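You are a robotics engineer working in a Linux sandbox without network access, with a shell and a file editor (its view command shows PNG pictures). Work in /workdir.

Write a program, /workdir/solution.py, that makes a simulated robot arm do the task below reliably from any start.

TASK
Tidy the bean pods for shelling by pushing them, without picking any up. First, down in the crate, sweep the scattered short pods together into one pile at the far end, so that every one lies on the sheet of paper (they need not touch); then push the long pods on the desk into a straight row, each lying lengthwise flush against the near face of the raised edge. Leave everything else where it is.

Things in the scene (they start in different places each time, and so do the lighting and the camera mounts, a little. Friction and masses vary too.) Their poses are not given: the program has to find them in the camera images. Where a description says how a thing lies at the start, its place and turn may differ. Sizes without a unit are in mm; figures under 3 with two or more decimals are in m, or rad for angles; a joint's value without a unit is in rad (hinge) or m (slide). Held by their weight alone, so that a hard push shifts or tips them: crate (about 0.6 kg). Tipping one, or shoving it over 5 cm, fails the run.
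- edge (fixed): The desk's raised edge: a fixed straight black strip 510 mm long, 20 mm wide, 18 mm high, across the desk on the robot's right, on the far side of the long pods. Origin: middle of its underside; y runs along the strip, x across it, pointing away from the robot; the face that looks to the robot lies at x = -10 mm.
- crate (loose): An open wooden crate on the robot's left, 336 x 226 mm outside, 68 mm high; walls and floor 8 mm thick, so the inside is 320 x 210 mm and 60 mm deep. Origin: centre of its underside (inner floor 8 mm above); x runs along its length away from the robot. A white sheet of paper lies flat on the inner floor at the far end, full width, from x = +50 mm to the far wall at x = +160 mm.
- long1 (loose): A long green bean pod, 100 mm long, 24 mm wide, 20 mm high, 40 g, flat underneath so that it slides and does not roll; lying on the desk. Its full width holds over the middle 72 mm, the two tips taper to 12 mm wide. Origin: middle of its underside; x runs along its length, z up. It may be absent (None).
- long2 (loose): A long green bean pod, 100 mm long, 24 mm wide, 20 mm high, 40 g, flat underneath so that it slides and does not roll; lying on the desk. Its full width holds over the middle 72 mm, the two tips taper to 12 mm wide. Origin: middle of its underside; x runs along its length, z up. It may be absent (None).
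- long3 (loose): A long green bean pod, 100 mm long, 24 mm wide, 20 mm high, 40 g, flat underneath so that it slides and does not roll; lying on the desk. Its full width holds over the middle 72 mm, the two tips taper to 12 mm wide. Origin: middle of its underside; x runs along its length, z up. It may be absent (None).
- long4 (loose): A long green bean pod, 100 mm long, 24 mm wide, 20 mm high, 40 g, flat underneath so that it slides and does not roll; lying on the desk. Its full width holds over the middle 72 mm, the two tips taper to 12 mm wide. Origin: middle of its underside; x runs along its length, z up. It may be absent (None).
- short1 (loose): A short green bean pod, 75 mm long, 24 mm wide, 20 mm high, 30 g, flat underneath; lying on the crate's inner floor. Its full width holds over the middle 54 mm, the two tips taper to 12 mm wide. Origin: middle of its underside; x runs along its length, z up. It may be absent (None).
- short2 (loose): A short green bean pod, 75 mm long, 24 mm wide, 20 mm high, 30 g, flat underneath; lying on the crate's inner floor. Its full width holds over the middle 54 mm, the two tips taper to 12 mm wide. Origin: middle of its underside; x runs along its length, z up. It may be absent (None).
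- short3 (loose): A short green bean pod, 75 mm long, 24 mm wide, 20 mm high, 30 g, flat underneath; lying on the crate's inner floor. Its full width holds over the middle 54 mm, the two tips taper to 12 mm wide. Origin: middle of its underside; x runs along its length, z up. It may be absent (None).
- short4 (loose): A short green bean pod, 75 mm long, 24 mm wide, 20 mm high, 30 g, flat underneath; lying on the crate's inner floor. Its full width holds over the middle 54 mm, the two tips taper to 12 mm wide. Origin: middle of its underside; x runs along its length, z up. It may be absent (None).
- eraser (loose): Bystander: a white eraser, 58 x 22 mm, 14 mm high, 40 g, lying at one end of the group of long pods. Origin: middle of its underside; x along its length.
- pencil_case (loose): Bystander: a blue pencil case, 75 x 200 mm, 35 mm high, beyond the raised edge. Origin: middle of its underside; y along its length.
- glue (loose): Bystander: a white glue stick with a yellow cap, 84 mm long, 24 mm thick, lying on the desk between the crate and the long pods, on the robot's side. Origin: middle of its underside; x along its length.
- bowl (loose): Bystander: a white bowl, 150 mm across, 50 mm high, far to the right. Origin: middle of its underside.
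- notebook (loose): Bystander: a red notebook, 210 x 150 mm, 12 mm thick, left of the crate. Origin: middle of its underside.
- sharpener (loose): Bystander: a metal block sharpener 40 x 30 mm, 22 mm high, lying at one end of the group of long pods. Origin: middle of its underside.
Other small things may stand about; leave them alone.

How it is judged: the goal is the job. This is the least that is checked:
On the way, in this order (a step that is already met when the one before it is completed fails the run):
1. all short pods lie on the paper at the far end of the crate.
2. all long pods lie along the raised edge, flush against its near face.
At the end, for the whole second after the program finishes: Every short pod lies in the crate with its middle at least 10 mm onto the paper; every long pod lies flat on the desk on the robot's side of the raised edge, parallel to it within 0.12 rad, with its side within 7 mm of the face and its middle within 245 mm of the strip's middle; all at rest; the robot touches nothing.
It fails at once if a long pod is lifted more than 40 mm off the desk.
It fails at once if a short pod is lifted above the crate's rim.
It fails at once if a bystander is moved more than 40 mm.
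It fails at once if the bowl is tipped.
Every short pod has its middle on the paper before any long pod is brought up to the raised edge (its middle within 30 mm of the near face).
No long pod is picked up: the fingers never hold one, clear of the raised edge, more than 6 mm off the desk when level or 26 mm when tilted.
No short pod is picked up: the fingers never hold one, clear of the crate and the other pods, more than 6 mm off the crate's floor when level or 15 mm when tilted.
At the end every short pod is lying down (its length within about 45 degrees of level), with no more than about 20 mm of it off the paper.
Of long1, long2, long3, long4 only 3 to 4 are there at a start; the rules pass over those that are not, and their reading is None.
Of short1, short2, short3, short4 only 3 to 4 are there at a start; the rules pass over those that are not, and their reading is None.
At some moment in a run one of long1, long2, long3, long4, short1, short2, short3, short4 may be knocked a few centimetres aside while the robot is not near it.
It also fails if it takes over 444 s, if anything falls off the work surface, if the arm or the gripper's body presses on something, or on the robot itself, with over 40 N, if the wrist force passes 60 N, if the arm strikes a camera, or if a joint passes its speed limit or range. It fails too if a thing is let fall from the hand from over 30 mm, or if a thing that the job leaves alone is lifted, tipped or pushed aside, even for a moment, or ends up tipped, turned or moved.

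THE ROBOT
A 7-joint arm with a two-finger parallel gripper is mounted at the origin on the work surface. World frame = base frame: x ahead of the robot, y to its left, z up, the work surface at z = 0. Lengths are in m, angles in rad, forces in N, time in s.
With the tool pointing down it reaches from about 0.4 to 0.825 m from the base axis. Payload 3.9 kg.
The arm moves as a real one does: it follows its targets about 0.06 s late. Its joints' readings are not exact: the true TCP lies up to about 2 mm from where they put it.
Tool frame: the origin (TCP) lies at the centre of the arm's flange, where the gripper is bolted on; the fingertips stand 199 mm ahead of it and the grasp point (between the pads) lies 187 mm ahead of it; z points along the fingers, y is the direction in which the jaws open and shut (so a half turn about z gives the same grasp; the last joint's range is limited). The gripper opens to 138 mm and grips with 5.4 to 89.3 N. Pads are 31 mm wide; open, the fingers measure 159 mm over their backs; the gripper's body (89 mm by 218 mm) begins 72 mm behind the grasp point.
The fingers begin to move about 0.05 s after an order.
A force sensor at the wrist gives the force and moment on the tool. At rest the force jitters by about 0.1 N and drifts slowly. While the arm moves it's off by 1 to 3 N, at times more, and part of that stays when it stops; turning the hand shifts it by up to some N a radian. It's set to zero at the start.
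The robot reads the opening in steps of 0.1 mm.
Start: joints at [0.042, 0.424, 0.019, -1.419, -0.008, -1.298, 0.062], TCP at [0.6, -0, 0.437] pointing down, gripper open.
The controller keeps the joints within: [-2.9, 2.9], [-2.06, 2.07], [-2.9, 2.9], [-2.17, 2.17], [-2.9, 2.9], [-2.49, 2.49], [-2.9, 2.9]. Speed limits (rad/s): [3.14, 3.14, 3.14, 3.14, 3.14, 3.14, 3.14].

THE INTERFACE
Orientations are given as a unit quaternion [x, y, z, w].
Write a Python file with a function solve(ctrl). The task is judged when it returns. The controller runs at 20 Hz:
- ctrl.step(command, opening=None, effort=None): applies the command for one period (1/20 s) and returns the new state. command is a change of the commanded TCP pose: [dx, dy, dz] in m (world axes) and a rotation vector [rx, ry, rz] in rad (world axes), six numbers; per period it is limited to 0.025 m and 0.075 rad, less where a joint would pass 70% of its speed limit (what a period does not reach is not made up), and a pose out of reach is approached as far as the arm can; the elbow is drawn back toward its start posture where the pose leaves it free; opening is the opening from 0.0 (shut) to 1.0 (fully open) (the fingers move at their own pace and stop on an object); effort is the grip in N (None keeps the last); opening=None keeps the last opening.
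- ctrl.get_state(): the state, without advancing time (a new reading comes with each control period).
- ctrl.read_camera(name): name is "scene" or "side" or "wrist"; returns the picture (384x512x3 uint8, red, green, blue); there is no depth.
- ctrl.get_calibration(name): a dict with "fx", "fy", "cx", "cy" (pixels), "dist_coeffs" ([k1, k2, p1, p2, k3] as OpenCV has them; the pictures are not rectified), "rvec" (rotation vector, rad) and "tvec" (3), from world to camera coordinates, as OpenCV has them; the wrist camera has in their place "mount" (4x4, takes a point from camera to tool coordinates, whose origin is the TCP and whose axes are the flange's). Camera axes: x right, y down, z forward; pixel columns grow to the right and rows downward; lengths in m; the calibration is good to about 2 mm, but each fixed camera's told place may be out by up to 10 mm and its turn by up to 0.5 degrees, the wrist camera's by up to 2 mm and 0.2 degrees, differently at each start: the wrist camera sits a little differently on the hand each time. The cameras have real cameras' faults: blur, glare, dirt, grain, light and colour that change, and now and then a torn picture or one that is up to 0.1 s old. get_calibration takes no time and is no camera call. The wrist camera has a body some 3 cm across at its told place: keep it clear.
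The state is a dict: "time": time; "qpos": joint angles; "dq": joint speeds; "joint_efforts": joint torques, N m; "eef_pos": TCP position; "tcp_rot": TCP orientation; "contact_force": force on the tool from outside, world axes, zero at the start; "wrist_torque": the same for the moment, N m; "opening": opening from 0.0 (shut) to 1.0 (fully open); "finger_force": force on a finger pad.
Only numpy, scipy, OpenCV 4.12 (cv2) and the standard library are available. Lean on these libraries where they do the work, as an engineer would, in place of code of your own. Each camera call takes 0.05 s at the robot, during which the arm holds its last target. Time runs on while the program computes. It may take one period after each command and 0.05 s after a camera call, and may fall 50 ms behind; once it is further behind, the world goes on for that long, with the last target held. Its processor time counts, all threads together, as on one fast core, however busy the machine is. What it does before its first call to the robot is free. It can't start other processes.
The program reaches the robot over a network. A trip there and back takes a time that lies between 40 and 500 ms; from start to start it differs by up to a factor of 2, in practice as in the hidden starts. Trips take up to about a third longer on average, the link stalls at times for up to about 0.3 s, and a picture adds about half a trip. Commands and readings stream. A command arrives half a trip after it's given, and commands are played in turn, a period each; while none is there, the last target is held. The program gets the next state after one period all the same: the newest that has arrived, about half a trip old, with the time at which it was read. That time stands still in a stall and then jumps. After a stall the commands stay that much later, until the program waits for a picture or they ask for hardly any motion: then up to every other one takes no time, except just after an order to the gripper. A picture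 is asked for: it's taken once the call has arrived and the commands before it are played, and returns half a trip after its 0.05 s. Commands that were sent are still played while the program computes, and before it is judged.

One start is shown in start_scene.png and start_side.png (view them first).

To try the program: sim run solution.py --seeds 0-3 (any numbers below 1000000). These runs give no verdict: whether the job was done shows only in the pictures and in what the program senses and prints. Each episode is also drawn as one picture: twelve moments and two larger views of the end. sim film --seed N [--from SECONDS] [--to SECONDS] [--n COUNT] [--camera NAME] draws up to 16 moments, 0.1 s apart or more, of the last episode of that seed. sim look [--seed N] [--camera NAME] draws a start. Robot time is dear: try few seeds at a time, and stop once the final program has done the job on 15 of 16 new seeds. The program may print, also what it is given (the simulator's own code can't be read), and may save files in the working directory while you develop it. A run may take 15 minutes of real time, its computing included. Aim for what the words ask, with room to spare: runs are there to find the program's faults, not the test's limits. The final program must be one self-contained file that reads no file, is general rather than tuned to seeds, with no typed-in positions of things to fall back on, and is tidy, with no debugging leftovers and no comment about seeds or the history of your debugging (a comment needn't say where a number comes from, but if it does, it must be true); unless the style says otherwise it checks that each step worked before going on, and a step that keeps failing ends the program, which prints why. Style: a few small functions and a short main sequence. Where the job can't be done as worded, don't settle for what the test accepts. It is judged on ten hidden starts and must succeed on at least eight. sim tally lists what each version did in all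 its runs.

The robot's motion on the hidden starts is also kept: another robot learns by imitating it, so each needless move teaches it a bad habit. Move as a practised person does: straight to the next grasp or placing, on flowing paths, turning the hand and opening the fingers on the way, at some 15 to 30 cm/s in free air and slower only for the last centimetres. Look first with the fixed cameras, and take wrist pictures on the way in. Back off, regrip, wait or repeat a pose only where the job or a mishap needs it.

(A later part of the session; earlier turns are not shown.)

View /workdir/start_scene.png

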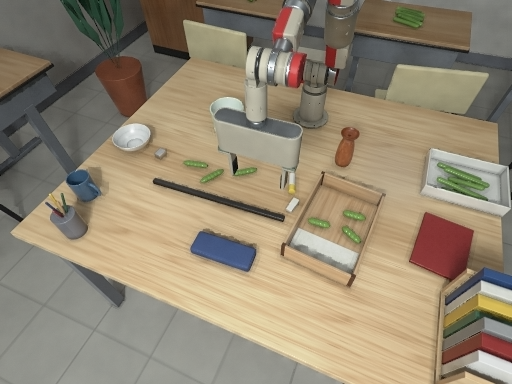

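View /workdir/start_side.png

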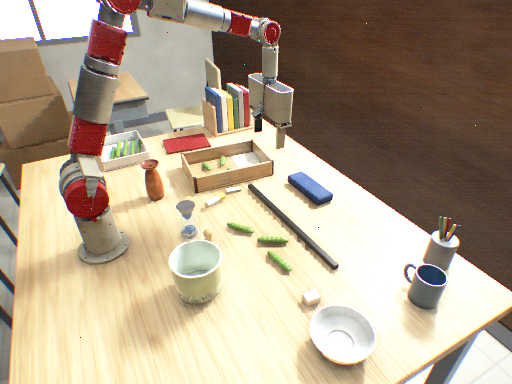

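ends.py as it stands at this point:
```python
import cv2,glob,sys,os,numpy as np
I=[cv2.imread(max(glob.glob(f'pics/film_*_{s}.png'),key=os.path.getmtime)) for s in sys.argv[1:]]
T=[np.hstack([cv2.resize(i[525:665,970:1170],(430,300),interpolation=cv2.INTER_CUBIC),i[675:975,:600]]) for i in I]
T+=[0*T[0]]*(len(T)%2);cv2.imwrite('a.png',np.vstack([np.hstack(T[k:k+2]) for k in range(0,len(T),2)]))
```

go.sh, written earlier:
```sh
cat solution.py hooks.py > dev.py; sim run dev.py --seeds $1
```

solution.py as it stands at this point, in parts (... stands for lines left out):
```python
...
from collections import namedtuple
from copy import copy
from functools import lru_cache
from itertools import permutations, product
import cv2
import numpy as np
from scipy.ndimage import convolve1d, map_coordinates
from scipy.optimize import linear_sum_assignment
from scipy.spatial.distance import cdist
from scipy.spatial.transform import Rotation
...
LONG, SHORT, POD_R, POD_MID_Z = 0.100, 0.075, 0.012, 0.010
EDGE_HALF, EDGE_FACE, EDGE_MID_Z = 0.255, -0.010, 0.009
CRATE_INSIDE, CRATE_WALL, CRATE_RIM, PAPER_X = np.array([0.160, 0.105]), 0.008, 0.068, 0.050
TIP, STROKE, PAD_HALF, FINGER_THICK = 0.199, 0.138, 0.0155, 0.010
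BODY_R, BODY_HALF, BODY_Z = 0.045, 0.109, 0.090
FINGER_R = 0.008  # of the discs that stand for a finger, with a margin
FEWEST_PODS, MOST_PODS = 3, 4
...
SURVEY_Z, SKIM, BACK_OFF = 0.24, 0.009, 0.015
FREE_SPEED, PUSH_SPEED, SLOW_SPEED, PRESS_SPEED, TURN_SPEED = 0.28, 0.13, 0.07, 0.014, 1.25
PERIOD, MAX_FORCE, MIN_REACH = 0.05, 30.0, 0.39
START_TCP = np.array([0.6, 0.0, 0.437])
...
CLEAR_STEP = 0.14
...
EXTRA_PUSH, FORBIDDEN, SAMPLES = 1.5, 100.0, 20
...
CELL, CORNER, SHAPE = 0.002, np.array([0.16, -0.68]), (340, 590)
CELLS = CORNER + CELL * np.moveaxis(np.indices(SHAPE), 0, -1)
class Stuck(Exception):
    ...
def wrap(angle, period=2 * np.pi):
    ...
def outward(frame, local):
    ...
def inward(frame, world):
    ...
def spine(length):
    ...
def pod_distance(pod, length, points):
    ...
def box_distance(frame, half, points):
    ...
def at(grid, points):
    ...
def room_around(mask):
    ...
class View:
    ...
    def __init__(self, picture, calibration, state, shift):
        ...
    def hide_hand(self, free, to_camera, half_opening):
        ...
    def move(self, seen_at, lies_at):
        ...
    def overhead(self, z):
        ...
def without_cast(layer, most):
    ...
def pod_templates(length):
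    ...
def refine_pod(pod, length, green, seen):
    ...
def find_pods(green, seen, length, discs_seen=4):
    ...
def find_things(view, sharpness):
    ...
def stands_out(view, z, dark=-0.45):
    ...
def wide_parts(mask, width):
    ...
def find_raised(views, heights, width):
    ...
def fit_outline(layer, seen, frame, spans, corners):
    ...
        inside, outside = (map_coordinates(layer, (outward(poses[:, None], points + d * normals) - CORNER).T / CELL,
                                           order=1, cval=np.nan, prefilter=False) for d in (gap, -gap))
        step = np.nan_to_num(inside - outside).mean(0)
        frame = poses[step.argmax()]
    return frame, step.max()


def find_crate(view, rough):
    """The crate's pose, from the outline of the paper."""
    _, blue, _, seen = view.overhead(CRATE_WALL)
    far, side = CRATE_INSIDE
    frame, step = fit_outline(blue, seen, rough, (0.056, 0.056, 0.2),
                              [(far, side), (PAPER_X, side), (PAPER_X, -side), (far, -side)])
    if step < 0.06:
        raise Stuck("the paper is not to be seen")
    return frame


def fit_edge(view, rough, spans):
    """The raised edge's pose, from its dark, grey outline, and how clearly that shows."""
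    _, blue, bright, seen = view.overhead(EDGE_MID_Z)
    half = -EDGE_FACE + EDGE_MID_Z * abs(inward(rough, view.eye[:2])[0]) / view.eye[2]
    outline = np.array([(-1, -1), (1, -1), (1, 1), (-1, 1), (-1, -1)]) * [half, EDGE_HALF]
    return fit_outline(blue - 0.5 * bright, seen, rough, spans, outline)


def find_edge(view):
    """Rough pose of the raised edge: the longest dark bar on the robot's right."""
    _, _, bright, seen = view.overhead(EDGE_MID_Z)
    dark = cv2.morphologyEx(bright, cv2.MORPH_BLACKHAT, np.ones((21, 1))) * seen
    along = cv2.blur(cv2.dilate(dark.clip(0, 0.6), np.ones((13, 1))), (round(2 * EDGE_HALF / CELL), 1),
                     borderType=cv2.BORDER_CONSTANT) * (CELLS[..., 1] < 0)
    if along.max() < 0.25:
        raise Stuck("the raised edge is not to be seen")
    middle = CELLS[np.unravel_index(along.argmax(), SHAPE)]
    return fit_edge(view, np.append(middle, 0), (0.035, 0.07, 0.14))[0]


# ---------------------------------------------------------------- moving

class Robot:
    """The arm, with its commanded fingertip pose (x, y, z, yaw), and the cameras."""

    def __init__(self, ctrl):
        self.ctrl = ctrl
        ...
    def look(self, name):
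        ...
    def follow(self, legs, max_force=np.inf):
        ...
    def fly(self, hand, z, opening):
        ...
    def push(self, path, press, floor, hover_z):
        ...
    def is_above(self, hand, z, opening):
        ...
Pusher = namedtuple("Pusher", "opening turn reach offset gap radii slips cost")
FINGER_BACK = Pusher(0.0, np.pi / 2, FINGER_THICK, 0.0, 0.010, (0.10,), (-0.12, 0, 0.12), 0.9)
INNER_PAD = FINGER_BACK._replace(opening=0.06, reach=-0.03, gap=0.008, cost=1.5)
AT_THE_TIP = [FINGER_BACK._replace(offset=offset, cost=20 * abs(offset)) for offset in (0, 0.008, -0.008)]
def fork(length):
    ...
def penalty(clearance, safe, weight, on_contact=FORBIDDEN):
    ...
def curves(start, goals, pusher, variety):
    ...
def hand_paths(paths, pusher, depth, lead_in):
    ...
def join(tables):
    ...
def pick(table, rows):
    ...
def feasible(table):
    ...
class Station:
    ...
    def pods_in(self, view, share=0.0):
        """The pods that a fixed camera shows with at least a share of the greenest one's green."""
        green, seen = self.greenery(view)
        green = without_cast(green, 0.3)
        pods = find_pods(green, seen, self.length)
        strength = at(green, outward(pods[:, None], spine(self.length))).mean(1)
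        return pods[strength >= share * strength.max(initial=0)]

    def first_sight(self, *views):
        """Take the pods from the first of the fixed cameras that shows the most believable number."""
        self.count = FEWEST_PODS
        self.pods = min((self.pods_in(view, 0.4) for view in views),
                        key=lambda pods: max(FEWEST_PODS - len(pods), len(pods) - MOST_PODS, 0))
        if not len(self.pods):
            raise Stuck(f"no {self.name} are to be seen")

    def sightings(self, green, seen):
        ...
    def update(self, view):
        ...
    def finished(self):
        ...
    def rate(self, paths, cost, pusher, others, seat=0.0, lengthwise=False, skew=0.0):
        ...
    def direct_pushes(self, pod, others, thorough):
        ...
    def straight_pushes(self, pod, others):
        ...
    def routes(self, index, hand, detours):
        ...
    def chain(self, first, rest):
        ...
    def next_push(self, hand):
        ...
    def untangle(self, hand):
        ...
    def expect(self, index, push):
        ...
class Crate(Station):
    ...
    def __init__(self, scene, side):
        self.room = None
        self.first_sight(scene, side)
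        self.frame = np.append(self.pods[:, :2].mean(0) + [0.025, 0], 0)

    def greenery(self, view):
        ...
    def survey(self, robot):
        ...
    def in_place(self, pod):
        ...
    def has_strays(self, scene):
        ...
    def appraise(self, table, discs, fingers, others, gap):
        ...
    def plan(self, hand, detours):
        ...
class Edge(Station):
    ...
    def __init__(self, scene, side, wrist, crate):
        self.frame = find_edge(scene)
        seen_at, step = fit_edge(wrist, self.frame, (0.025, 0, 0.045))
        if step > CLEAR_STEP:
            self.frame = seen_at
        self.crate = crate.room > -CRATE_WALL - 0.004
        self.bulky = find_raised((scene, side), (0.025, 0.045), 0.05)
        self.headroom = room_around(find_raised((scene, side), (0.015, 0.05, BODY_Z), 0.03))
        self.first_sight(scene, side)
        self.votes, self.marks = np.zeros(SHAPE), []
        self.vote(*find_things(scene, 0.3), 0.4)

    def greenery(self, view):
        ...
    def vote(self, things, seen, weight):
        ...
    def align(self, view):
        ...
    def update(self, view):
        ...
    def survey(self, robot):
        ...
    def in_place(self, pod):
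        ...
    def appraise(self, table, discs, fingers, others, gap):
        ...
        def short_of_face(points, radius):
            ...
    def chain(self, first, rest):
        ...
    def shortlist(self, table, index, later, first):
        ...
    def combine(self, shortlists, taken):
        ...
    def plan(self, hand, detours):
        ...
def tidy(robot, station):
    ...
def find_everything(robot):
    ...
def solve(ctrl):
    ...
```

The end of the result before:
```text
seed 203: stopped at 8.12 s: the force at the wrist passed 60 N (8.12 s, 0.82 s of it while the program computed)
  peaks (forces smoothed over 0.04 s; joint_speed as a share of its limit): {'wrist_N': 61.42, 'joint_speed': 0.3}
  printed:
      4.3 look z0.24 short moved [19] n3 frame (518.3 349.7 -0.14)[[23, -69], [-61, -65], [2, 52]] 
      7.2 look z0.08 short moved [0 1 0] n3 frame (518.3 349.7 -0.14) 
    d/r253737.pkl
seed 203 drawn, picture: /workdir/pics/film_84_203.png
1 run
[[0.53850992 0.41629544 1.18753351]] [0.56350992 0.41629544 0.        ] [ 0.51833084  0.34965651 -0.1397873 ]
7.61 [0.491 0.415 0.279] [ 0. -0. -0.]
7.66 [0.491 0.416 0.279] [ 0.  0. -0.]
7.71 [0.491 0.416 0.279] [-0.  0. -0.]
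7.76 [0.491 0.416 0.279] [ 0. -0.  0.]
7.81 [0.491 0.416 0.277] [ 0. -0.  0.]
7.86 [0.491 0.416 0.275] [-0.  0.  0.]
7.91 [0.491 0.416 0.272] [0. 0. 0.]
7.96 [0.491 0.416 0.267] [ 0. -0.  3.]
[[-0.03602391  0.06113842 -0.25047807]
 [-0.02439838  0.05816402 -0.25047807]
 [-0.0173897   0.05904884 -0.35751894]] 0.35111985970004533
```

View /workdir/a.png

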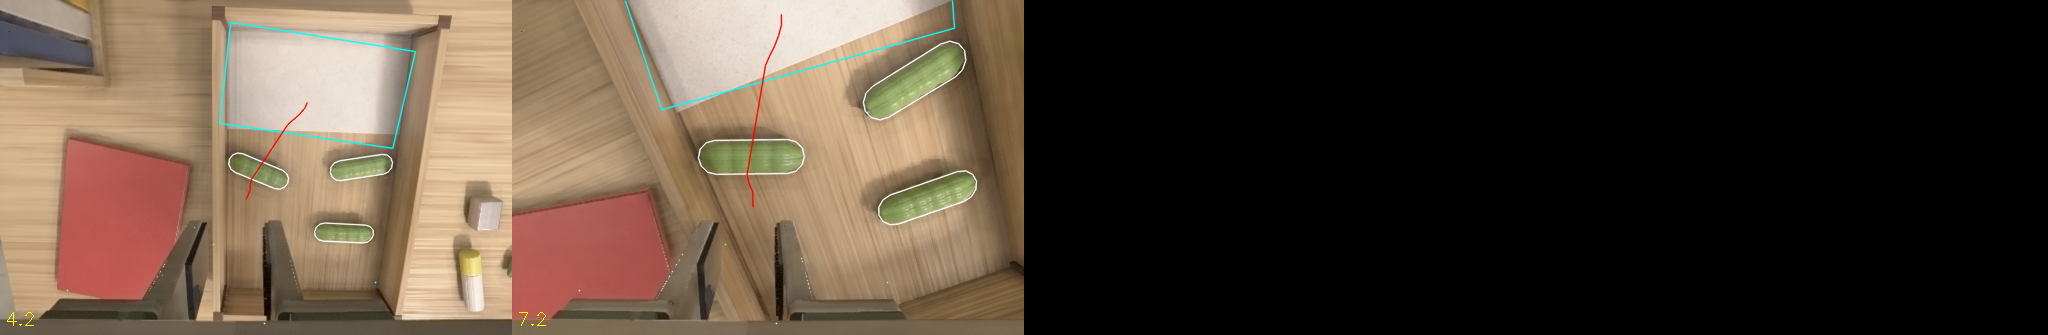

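```bash
cd /workdir && python3 - <<'E'
s=open('solution.py').read()
a=s.index("def find_crate(");b=s.index("def fit_edge(")
s=s[:a]+'''def find_crate(view, rough):
    """The crate's pose, from the outline of the paper; the fit is repeated until it lies near its start."""
    _, blue, _, seen = view.overhead(CRATE_WALL)
    far, side = CRATE_INSIDE
    for _ in range(4):
        frame, step = fit_outline(blue, seen, rough, (0.056, 0.056, 0.2),
                                  [(far, side), (PAPER_X, side), (PAPER_X, -side), (far, -side)])
        if step > 0.1 and np.all(abs(inward(rough, frame)) < (0.035, 0.035, 0.13)):
            return frame
        rough = np.append(frame[:2], frame[2] / 2)
    raise Stuck("the paper is not to be seen")


'''+s[b:]
open('solution.py','w').write(s)
E
cat > t16.py <<'E'
import pickle,glob,v6,solution as S,numpy as np
from solution import *
fo=S.fit_outline;L=[]
def f2(*a):
    r=fo(*a);L.append(round(float(r[1]),2));return r
S.fit_outline=f2
for f in sorted(glob.glob('d/r*.pkl')):
    D=pickle.load(open(f,'rb'))
    if [p[0] for p in D["pics"][:5]]!=["scene","side","wrist","wrist","scene"]:continue
    V=[View(im,D['cal'][n],s,np.zeros(2)) for n,im,s in D['pics'][:4]]
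    c=Crate(V[0],V[1]);n=(len(c.pods),len(c.pods_in(V[0])))
    if '253737' in f:
        print(len(v6.Crate(V[0]).pods));cv2.imwrite('a.png',np.hstack([D['pics'][0][1],D['pics'][1][1]])[...,::-1])
    L.clear();T=find_crate(V[3],c.frame);st=list(L);E=[]
    for dx,dy in product((-.055,.055),(-.085,0,.085)):
        try:E.append(np.abs(inward(T,find_crate(V[3],np.array([T[0]+dx,T[1]+dy,0])))*[1e3,1e3,100]).max().round())
        except Stuck:E.append(-1)
    print(f[3:9],n,T.round(3),st,*map(int,E),end=' || ')
E
python3 t16.py | sed 's/ || /\n/g'
```

View /workdir/a.png

```text
163684 (4, 4) [0.519 0.35  0.003] [0.24] 28 28 27 28 28 28
168943 (4, 4) [ 0.545  0.277 -0.018] [0.17] 0 0 0 0 1 0
172624 (3, 3) [ 0.483  0.333 -0.058] [0.19] 0 0 0 0 0 0
174192 (3, 3) [0.49  0.294 0.076] [0.24] 1 0 0 1 0 1
175449 (3, 3) [0.559 0.337 0.006] [0.16] 0 0 1 1 0 0
179376 (3, 3) [ 0.562  0.266 -0.099] [0.35] 0 1 0 0 1 0
189526 (4, 4) [0.486 0.324 0.038] [0.32] 1 0 1 1 1 1
189823 (4, 4) [0.517 0.292 0.037] [0.19] 1 0 0 1 1 0
199588 (3, 3) [ 0.502  0.275 -0.005] [0.2] 1 1 0 0 1 1
200423 (4, 4) [ 0.557  0.32  -0.053] [0.15] 0 1 0 0 1 1
201404 (3, 3) [ 0.567  0.338 -0.079] [0.19] 0 0 0 0 0 0
205621 (3, 3) [0.474 0.27  0.017] [0.23] 0 1 0 0 0 72
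206922 (3, 3) [0.547 0.273 0.012] [0.19] 0 1 0 0 0 0
207023 (3, 3) [ 0.538  0.236 -0.08 ] [0.15] 0 0 0 0 1 0
208744 (3, 3) [0.528 0.238 0.02 ] [0.19] 0 0 0 0 0 0
210767 (4, 4) [ 0.558  0.288 -0.063] [0.24] 3 3 2 1 3 0
212780 (3, 3) [0.574 0.277 0.074] [0.15] 0 0 0 0 0 0
212831 (3, 3) [ 0.556  0.297 -0.082] [0.19] 0 0 0 0 0 0
213637 (4, 4) [0.509 0.329 0.012] [0.16] 114 114 114 0 0 0
214976 (4, 4) [0.501 0.235 0.052] [0.17] 0 0 0 0 0 0
215708 (3, 3) [0.499 0.32  0.   ] [0.33] 0 1 0 0 0 0
217623 (4, 4) [0.517 0.273 0.043] [0.24] 0 0 0 0 1 0
221739 (3, 3) [ 0.489  0.246 -0.047] [0.2] 0 0 0 0 0 0
222741 (4, 4) [ 0.563  0.32  -0.031] [0.13] 1 0 0 1 0 1
223121 (3, 3) [ 0.583  0.293 -0.045] [0.17] 0 0 0 0 0 0
224973 (3, 3) [ 0.547  0.249 -0.039] [0.23] 0 1 2 1 1 2
225256 (4, 4) [ 0.5    0.277 -0.08 ] [0.17] 0 0 91 0 0 91
225916 (3, 3) [ 0.519  0.262 -0.024] [0.21] 0 0 0 0 1 0
226946 (4, 4) [ 0.486  0.31  -0.036] [0.19] 0 0 0 0 0 0
228266 (3, 3) [ 0.51   0.241 -0.034] [0.2] 0 0 0 0 0 0
229405 (3, 3) [ 0.521  0.297 -0.078] [0.19] 0 0 0 0 0 0
229467 (4, 4) [ 0.544  0.236 -0.121] [0.16] 1 1 1 0 0 1
231689 (3, 3) [ 0.508  0.325 -0.047] [0.13, 0.13] 1 1 1 0 1 0
233521 (3, 3) [ 0.515  0.278 -0.002] [0.19] 0 0 0 0 1 1
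233962 (3, 3) [ 0.54   0.287 -0.058] [0.2] 100 0 0 0 1 0
234285 (3, 3) [ 0.539  0.234 -0.066] [0.14] 0 1 0 0 0 0
234312 (4, 4) [ 0.534  0.282 -0.068] [0.22] 0 0 96 0 0 0
234550 (3, 3) [0.498 0.306 0.029] [0.22] 101 0 0 0 0 0
236298 (3, 3) [ 0.498  0.283 -0.104] [0.12] 0 0 0 0 0 0
236847 (3, 3) [ 0.526  0.325 -0.019] [0.22] 0 1 113 0 0 0
237809 (4, 4) [ 0.472  0.234 -0.032] [0.22] 0 1 0 0 0 0
240908 (4, 4) [0.503 0.33  0.039] [0.27] 0 0 0 0 0 0
243902 (4, 4) [ 0.481  0.266 -0.108] [0.2] 1 0 106 1 0 0
244348 (3, 3) [ 0.485  0.329 -0.09 ] [0.25] 0 1 100 0 0 0
246368 (4, 4) [ 0.48   0.293 -0.012] [0.25] 0 0 0 0 0 0
249243 (4, 4) [0.509 0.244 0.055] [0.21] 0 0 0 0 0 0
Traceback (most recent call last):
  File "/workdir/t16.py", line 13, in <module>
    print(len(v6.Crate(V[0]).pods));cv2.imwrite('a.png',np.hstack([D['pics'][0][1],D['pics'][1][1]])[...,::-1])
              ~~~~~~~~^^^^^^
  File "/workdir/v6.py", line 580, in __init__
    raise Stuck("no short pods are to be seen")
v6.Stuck: no short pods are to be seen
```

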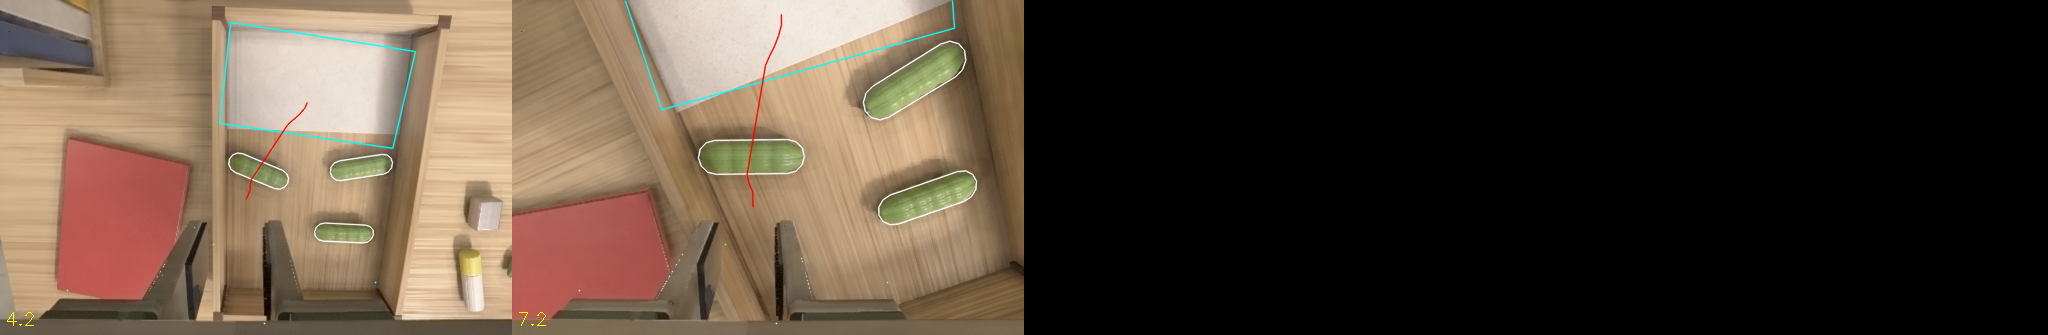

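```bash
cd /workdir && cat > t17.py <<'E'
import pickle,glob,sys,numpy as np
from solution import *
I=[]
for f in sorted(glob.glob('d/r*.pkl')):
    if not any(k in f for k in '163684 253737 213637 236298 231689 222741 205621 225256'.split()):continue
    D=pickle.load(open(f,'rb'));n,im,s=D['pics'][3];v=View(im,D['cal'][n],s,0)
    g,b,br,seen=v.overhead(CRATE_WALL);fr=D['ev'][0][4]
    o=np.dstack([np.uint8((b/.6+.25).clip(0,1)*255*seen)]*3)
    P=(outward(fr,np.array([(.16,.105),(.05,.105),(.05,-.105),(.16,-.105)]))-CORNER)/CELL
    o=cv2.resize(o,None,fx=2,fy=2);cv2.polylines(o,[np.int32(P[:,::-1]*2+.5)],True,(0,0,255))
    I.append(np.hstack([im[:320,:,::-1],o[280:600,760:1180][::-1,::-1]]))
    if '253737' in f:S=np.hstack([D['pics'][0][1],D['pics'][1][1]])[...,::-1]
A=np.vstack([np.hstack(I[i:i+2]) for i in range(0,8,2)])
cv2.imwrite('a.png',np.vstack([A,np.pad(S,((0,0),(0,A.shape[1]-1024),(0,0)))]))
E
python3 t17.py
```

View /workdir/a.png

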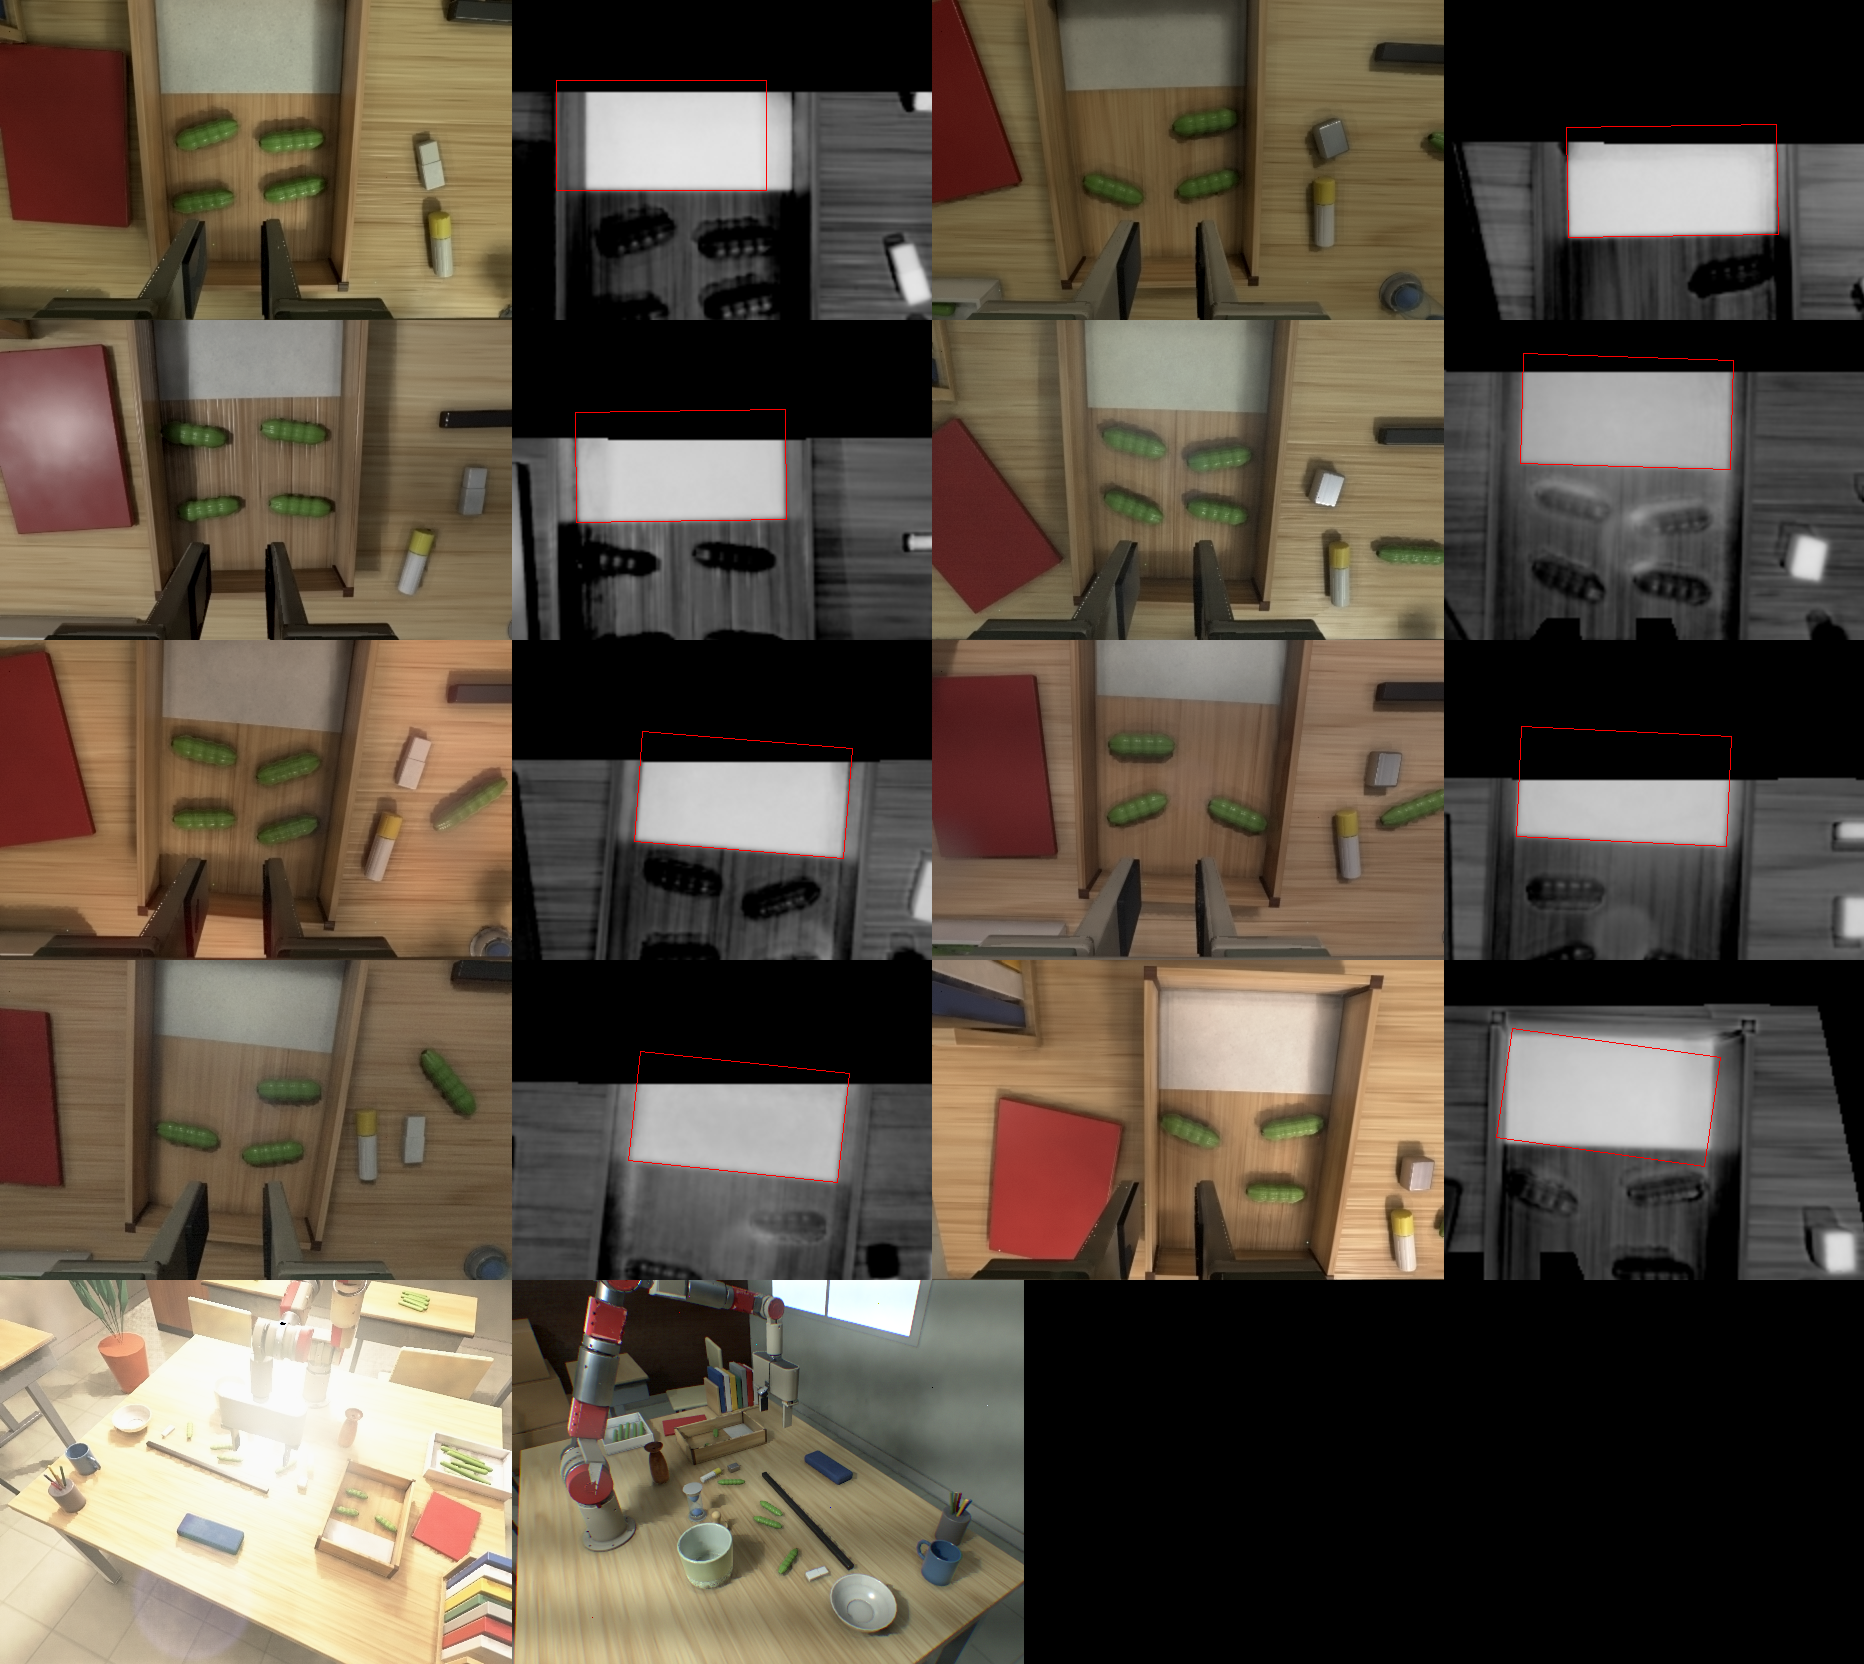

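```bash
cd /workdir && python3 - <<'E'
s=open('solution.py').read()
a=s.index("def find_crate(");b=s.index("def fit_edge(")
s=s[:a]+'''def find_crate(view, rough):
    """The crate's pose, from the paper: first as a white band with wood before it, then by its outline."""
    _, blue, _, seen = view.overhead(CRATE_WALL)
    far, side = CRATE_INSIDE
    band = cv2.blur(blue.clip(0, 0.4) * seen, (round(2 * side / CELL), 25))
    rise = (np.roll(band, -13, 0) - np.roll(band, 13, 0)) * (box_distance(rough, (0.17, 0.12), CELLS) < 0)
    origin = CELLS[np.unravel_index(rise.argmax(), SHAPE)] - [PAPER_X, 0]
    frame, step = fit_outline(blue, seen, np.append(origin, 0), (0.014, 0.014, 0.2),
                              [(far, side), (PAPER_X, side), (PAPER_X, -side), (far, -side)])
    if step < 0.06:
        raise Stuck("the paper is not to be seen")
    return frame


'''+s[b:]
open('solution.py','w').write(s)
s=open('t16.py').read()
s=s.replace("""        print(len(v6.Crate(V[0]).pods));cv2.imwrite('a.png',np.hstack([D['pics'][0][1],D['pics'][1][1]])[...,::-1])""","        pass").replace("T.round(3),st,","(inward(D['ev'][0][4],T)*[1e3,1e3,100]).round(),st,")
open('t16.py','w').write(s)
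E
python3 t16.py | sed 's/ || /\n/g' | paste - -; python3 - <<'E'
import pickle
from solution import *
D=pickle.load(open('d/r253737.pkl','rb'))
V=[View(im,D['cal'][n],s,np.zeros(2)) for n,im,s in D['pics']]
for k in (4,1):
    _, _, bright, seen = V[k].overhead(EDGE_MID_Z)
    dark = cv2.morphologyEx(bright, cv2.MORPH_BLACKHAT, np.ones((21, 1))) * seen
    along = cv2.blur(cv2.dilate(dark.clip(0, 0.6), np.ones((13, 1))), (255, 1),borderType=cv2.BORDER_CONSTANT) * (CELLS[..., 1] < 0)
    f=find_edge(V[k]);print(along.max(),f,fit_edge(V[2],f,(.025,0,.045)))
E
```

```text
163684 (4, 4) [ -0. -28.  -0.] [0.22] 0 0 0 0 0 0	168943 (4, 4) [ 0.  0. -0.] [0.17] 0 0 0 0 0 0
172624 (3, 3) [ 0. -0.  0.] [0.19] 0 0 0 0 0 0	174192 (3, 3) [-0.  0. -0.] [0.24] 0 0 0 0 0 0
175449 (3, 3) [ 0.  1. -0.] [0.16] 0 0 0 0 0 0	179376 (3, 3) [-0. -0.  0.] [0.35] 0 0 0 0 0 0
189526 (4, 4) [ 0. -0.  0.] [0.32] 0 0 0 0 0 0	189823 (4, 4) [-0. -0.  0.] [0.19] 0 0 0 0 0 0
199588 (3, 3) [ 0. -1.  1.] [0.2] 0 0 0 0 0 0	200423 (4, 4) [-0.  0. -0.] [0.15] 0 0 0 0 0 0
201404 (3, 3) [-0.  0. -0.] [0.19] 0 0 0 0 0 0	205621 (3, 3) [-0. -0.  0.] [0.23] 0 0 0 0 0 0
206922 (3, 3) [-0. -0.  0.] [0.19] 0 0 0 0 0 0	207023 (3, 3) [ 0. -0.  0.] [0.15] 0 0 0 0 0 0
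208744 (3, 3) [-0.  0.  0.] [0.19] 0 0 0 0 0 0	210767 (4, 4) [ 0.  0. -0.] [0.24] 0 0 0 0 0 0
212780 (3, 3) [ 1. -0.  0.] [0.15] 0 0 0 0 0 0	212831 (3, 3) [ 0. -0. -0.] [0.19] 0 0 0 0 0 0
213637 (4, 4) [-0. -0. -0.] [0.16] 0 0 0 0 0 0	214976 (4, 4) [ 0. -0. -0.] [0.17] 0 0 0 0 0 0
215708 (3, 3) [-0. -0. -0.] [0.34] 0 0 0 0 0 0	217623 (4, 4) [-0. -0.  0.] [0.24] 0 0 0 0 0 0
221739 (3, 3) [ 1.  0. -0.] [0.2] 0 0 0 0 0 0	222741 (4, 4) [-0.  0. -0.] [0.13] 0 0 0 0 0 0
223121 (3, 3) [-0. -0.  0.] [0.17] 0 0 0 0 0 0	224973 (3, 3) [-0. -0.  0.] [0.24] 0 0 0 0 0 0
225256 (4, 4) [ 0. -0.  0.] [0.17] 0 0 0 0 0 0	225916 (3, 3) [ 0. -0.  0.] [0.21] 0 0 0 0 0 0
226946 (4, 4) [ 0.  0. -0.] [0.19] 0 0 0 0 0 0	228266 (3, 3) [ 0. -0.  0.] [0.2] 0 0 0 0 0 0
229405 (3, 3) [-0. -0.  0.] [0.19] 0 0 0 0 0 0	229467 (4, 4) [-0. -1.  0.] [0.16] 0 0 0 0 0 0
231689 (3, 3) [-0.  0. -0.] [0.13] 0 0 0 0 0 0	233521 (3, 3) [-0. -0.  0.] [0.19] 0 0 0 0 0 0
233962 (3, 3) [-0.  0. -0.] [0.2] 0 0 0 0 0 0	234285 (3, 3) [-0. -0. -0.] [0.15] 0 0 0 0 0 0
234312 (4, 4) [ 0. -0. -0.] [0.22] 0 0 0 0 0 0	234550 (3, 3) [ 0. -0. -0.] [0.22] 0 0 0 0 0 0
236298 (3, 3) [-0.  0. -0.] [0.12] 0 0 0 0 0 0	236847 (3, 3) [ 0. -0.  0.] [0.22] 0 0 0 0 0 0
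237809 (4, 4) [-0.  0. -0.] [0.22] 0 0 0 0 0 0	240908 (4, 4) [-0. -0.  0.] [0.27] 0 0 0 0 0 0
243902 (4, 4) [-0. -0.  0.] [0.2] 0 0 0 0 0 0	244348 (3, 3) [-1.  1. -1.] [0.25] 0 0 0 0 0 0
246368 (4, 4) [ 0.  0. -0.] [0.25] 0 0 0 0 0 0	249243 (4, 4) [ 0.  0. -0.] [0.21] 0 0 0 0 0 0
253737 (1, 0) [  6. -14.  11.] [0.17] 0 0 0 0 0 0	275465 (3, 3) [-0.  0. -0.] [0.32] 0 0 0 0 0 0
0.2870422 [ 0.55660166 -0.24357227 -0.02920519] (array([ 0.54491587, -0.2433067 , -0.04832328]), np.float32(0.19641347))
0.6 [ 0.55180253 -0.24072641 -0.04      ] (array([ 0.54533518, -0.24047434, -0.0478181 ]), np.float32(0.20242824))
```

```bash
cd /workdir && python3 - <<'E'
s=open('solution.py').read()
a=s.index("def find_edge(");b=s.index("# ---------------------------------------------------------------- moving")
s=s[:a]+'''def find_edge(views):
    """Rough pose of the raised edge, a long dark bar on the robot's right, from the first view that shows it."""
    for view in views:
        _, _, bright, seen = view.overhead(EDGE_MID_Z)
        dark = cv2.morphologyEx(bright, cv2.MORPH_BLACKHAT, np.ones((21, 1))) * seen
        along = cv2.blur(cv2.dilate(dark.clip(0, 0.6), np.ones((13, 1))), (round(2 * EDGE_HALF / CELL), 1),
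                         borderType=cv2.BORDER_CONSTANT) * (CELLS[..., 1] < 0)
        if along.max() > 0.35:
            middle = CELLS[np.unravel_index(along.argmax(), SHAPE)]
            return fit_edge(view, np.append(middle, 0), (0.035, 0.07, 0.14))[0]
    raise Stuck("the raised edge is not to be seen")


'''+s[b:]
s=s.replace("find_edge(scene)","find_edge((scene, side))").replace("def first_sight(self, *views)","def first_sight(self, views)").replace("self.first_sight(scene, side)","self.first_sight((scene, side))")
open('solution.py','w').write(s)
E
python3 - <<'E'
import pickle,glob
from solution import *
o=[]
for f in sorted(glob.glob('d/r*.pkl')):
    D=pickle.load(open(f,'rb'))
    if [p[0] for p in D["pics"][:5]]!=["scene","side","wrist","wrist","scene"]:continue
    T=[ev[4] for ev in D['ev'] if ev[2][0]=='l']
    if not T:continue
    r=[]
    for k in (4,1):
        n,im,s=D['pics'][k]
        try:r+=list(inward(T[-1],find_edge([View(im,D['cal'][n],s,np.zeros(2))])))
        except Stuck:r+=[9,9,9]
    o.append(r)
print(np.sort(np.abs(o),0)[-4:].round(3))
E
awk 'length>120' solution.py; sh go.sh 203-203; sh go.sh 131-131
```

```text
[[0.015 0.015 0.025 0.012 0.021 0.025]
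 [0.015 0.016 0.026 0.013 0.021 0.025]
 [0.018 0.018 0.031 0.013 0.029 0.026]
 [0.018 0.022 0.036 0.02  0.034 0.033]]
seed 203: ran (63.33 s, 4.22 s of it while the program computed)
  peaks (forces smoothed over 0.04 s; joint_speed as a share of its limit): {'wrist_N': 9.07, 'joint_speed': 0.38}
  printed:
      4.3 look z0.24 short moved [19] n3 frame (522.0 335.1 -0.03)[[12, -56], [-72, -44], [3, 66]] 
      7.4 look z0.08 short moved [3 3 3] n3 frame (522.0 335.1 -0.03) 
     11.5 PUSH F c1.0 turn 0.00 len 179 err(along,across,ang) (-1.8 -2.6 0.04) now (100.6 -47.3 0.04) F [ 0. -0. -1.] n3 plan 0.19s 
     13.5 look z0.08 short moved [3 0 0] n3 frame (522.0 335.1 -0.03) 
     17.2 PUSH F c0.9 turn 0.00 len 141 err(along,across,ang) (3.4 -3.6 -0.02) now (118.6 34.2 -0.02) F [ 0.  0. -0.] n3 plan 0.05s 
     21.1 look z0.24 long  moved [ 9  9  9 12] n4 frame (546.7 -242.9 -0.06)[[-129, 266], [-114, 13], [-136, -152], [-73, 66]] 
       scene crate [[115, -51], [84, 29]] wrist [[119, 34], [120, -58], [101, -50]]
     24.5 look z0.06 long  moved [0 0 5 0] n4 frame (546.7 -242.9 -0.06) 
     27.7 PUSH Bs c2.5 turn 0.00 len 70 err(along,across,ang) (5.7 2.4 -0.01) now (-76.6 -116.9 -1.03) F [ 0.  0. -0.] n4 plan 0.59s 
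     29.9 look z0.06 long  moved [5 0 0 0] n4 frame (547.9 -243.0 -0.05) 
     34.0 PUSH F c0.5 turn 1.04 len 95 err(along,across,ang) (6.0 -1.1 -0.00) now (-21.5 -151.1 -0.00) F [ 0.  0. -1.] n4 plan 0.48s 
     36.2 look z0.06 long  moved [1 0 0 2] n4 frame (548.0 -243.0 -0.05) 
     39.4 PUSH Bs c2.2 turn 0.00 len 70 err(along,across,ang) (-0.0 -3.1 0.06) now (-87.0 126.1 0.37) F [ 0.  0. -0.] n4 plan 0.38s 
     41.4 look z0.06 long  moved [2 0 0 0] n4 frame (547.8 -243.0 -0.05) 
     45.8 PUSH F c0.6 turn -0.14 len 141 err(along,across,ang) (-1.1 -0.8 0.01) now (-21.0 -32.6 0.01) F [ 0.  0. -0.] n4 plan 0.09s 
     47.9 look z0.06 long  moved [0 0 3 3] n4 frame (547.7 -243.0 -0.06) 
     52.0 PUSH F c0.5 turn 0.00 len 110 err(along,across,ang) (3.2 -0.3 0.00) now (-21.2 95.4 0.00) F [ 0.  0. -1.] n4 plan 0.06s 
     54.1 look z0.06 long  moved [0 0 1 0] n4 frame (547.4 -243.0 -0.06) 
     58.9 PUSH F c1.9 turn -0.62 len 167 err(along,across,ang) (15.7 2.4 0.02) now (-23.4 225.4 0.02) F [ 0.  0. -0.] n4 plan 0.03s 
     61.4 look z0.24 long  moved [2 1 1 2] n4 frame (546.9 -243.0 -0.05)[[-22, 225], [-21, -31], [-21, -152], [-21, 96]] 
       scene crate [[115, -51], [84, 29]] wrist [[119, 34], [120, -58], [101, -50]]
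    Done: 3 short pods on the paper, 4 long pods along the edge.
    d/r253737.pkl
seed 203 drawn, picture: /workdir/pics/film_85_203.png
1 run
seed 131: ran (46.3 s, 2.44 s of it while the program computed)
  peaks (forces smoothed over 0.04 s; joint_speed as a share of its limit): {'wrist_N': 8.01, 'joint_speed': 0.41}
  printed:
      4.2 look z0.24 short moved [9 9 6 6] n4 frame (519.0 322.0 0.00)[[-61, -53], [5, 50], [-75, 57], [-3, -48]] 
      7.3 look z0.08 short moved [1 2 1 1] n4 frame (519.0 322.0 0.00) 
     11.4 PUSH F c1.0 turn -0.23 len 171 err(along,across,ang) (-2.8 -2.3 -0.01) now (100.3 -45.5 -0.01) F [ 0. -0. -1.] n4 plan 0.30s 
     13.7 look z0.08 short moved [5 0 0 2] n4 frame (519.0 322.0 0.00) 
     17.9 PUSH F c0.9 turn -0.16 len 190 err(along,across,ang) (-0.8 -2.0 -0.01) now (100.0 36.1 -0.01) F [ 0. -0. -1.] n4 plan 0.14s 
     21.6 look z0.24 long  moved [7 1 9] n3 frame (648.8 -156.4 -0.07)[[-128, -229], [-146, -121], [-171, 81]] 
       scene crate [[102, -47], [101, 36]] wrist [[100, -47], [100, 36], [120, -40], [121, 38]]
     24.8 look z0.06 long  moved [3 3 0] n3 frame (648.8 -156.4 -0.07) 
     28.6 PUSH F c0.2 turn -0.43 len 124 err(along,across,ang) (-1.6 -1.3 0.00) now (-20.7 -192.2 0.00) F [ 0. -0. -1.] n3 plan 0.10s 
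     30.9 look z0.06 long  moved [0 3 0] n3 frame (649.0 -156.4 -0.07) 
     35.1 PUSH F c0.3 turn -0.81 len 152 err(along,across,ang) (-7.0 -0.6 0.01) now (-21.0 -74.0 0.01) F [ 0. -0. -0.] n3 plan 0.08s 
     37.4 look z0.06 long  moved [0 0 5] n3 frame (648.7 -156.4 -0.07) 
     41.9 PUSH F c0.4 turn 0.88 len 176 err(along,across,ang) (3.8 -0.0 0.00) now (-21.2 50.6 -0.00) F [ 0. -0. -1.] n3 plan 0.05s 
     44.2 look z0.24 long  moved [0 1 3] n3 frame (648.0 -156.3 -0.07)[[-21, 50], [-21, -71], [-21, -190]] 
       scene crate [[100, -46], [100, 36]] wrist [[100, -47], [100, 36], [120, -40], [121, 38]]
    Done: 4 short pods on the paper, 3 long pods along the edge.
    d/r163684.pkl
seed 131 drawn, picture: /workdir/pics/film_86_131.png
1 run
```

```bash
cd /workdir && cp solution.py v7.py; for s in 210-213 214-217; do sim run solution.py --seeds $s | grep -v 'drawn\|printed\|run$'; done | tee final1.log; python3 ends.py 210 211 212 213 214 215 216 217; sim tally | tail -1
```

View /workdir/a.png

```text
seed 210: ran (45.84 s, 1.97 s of it while the program computed)
  peaks (forces smoothed over 0.04 s; joint_speed as a share of its limit): {'wrist_N': 5.18, 'joint_speed': 0.48}
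    Done: 3 short pods on the paper, 3 long pods along the edge.
seed 211: ran (49.96 s, 2.23 s of it while the program computed)
  peaks (forces smoothed over 0.04 s; joint_speed as a share of its limit): {'wrist_N': 14.09, 'joint_speed': 0.49}
    Done: 4 short pods on the paper, 3 long pods along the edge.
seed 212: ran (42.96 s, 2.02 s of it while the program computed)
  peaks (forces smoothed over 0.04 s; joint_speed as a share of its limit): {'wrist_N': 3.31, 'joint_speed': 0.39}
    Done: 4 short pods on the paper, 3 long pods along the edge.
seed 213: ran (45.12 s, 1.85 s of it while the program computed)
  peaks (forces smoothed over 0.04 s; joint_speed as a share of its limit): {'wrist_N': 10.21, 'joint_speed': 0.51}
    Done: 3 short pods on the paper, 3 long pods along the edge.
seed 214: ran (60.67 s, 4.2 s of it while the program computed)
  peaks (forces smoothed over 0.04 s; joint_speed as a share of its limit): {'wrist_N': 8.89, 'joint_speed': 0.46}
    Done: 4 short pods on the paper, 4 long pods along the edge.
seed 215: ran (46.04 s, 1.82 s of it while the program computed)
  peaks (forces smoothed over 0.04 s; joint_speed as a share of its limit): {'wrist_N': 8.31, 'joint_speed': 0.39}
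    Done: 3 short pods on the paper, 3 long pods along the edge.
seed 216: ran (44.51 s, 2.15 s of it while the program computed)
  peaks (forces smoothed over 0.04 s; joint_speed as a share of its limit): {'wrist_N': 8.14, 'joint_speed': 0.38}
    Done: 4 short pods on the paper, 3 long pods along the edge.
seed 217: ran (90.52 s, 7.07 s of it while the program computed)
  peaks (forces smoothed over 0.04 s; joint_speed as a share of its limit): {'wrist_N': 4.76, 'joint_speed': 0.37}
    Stopped: the long pods keep missing their places.
version 22, solution.py as it stands: 8 runs, on seeds 210-217; peak wrist force 14 N, highest fall 0 mm, largest shift of a thing to be left alone 0 mm
```

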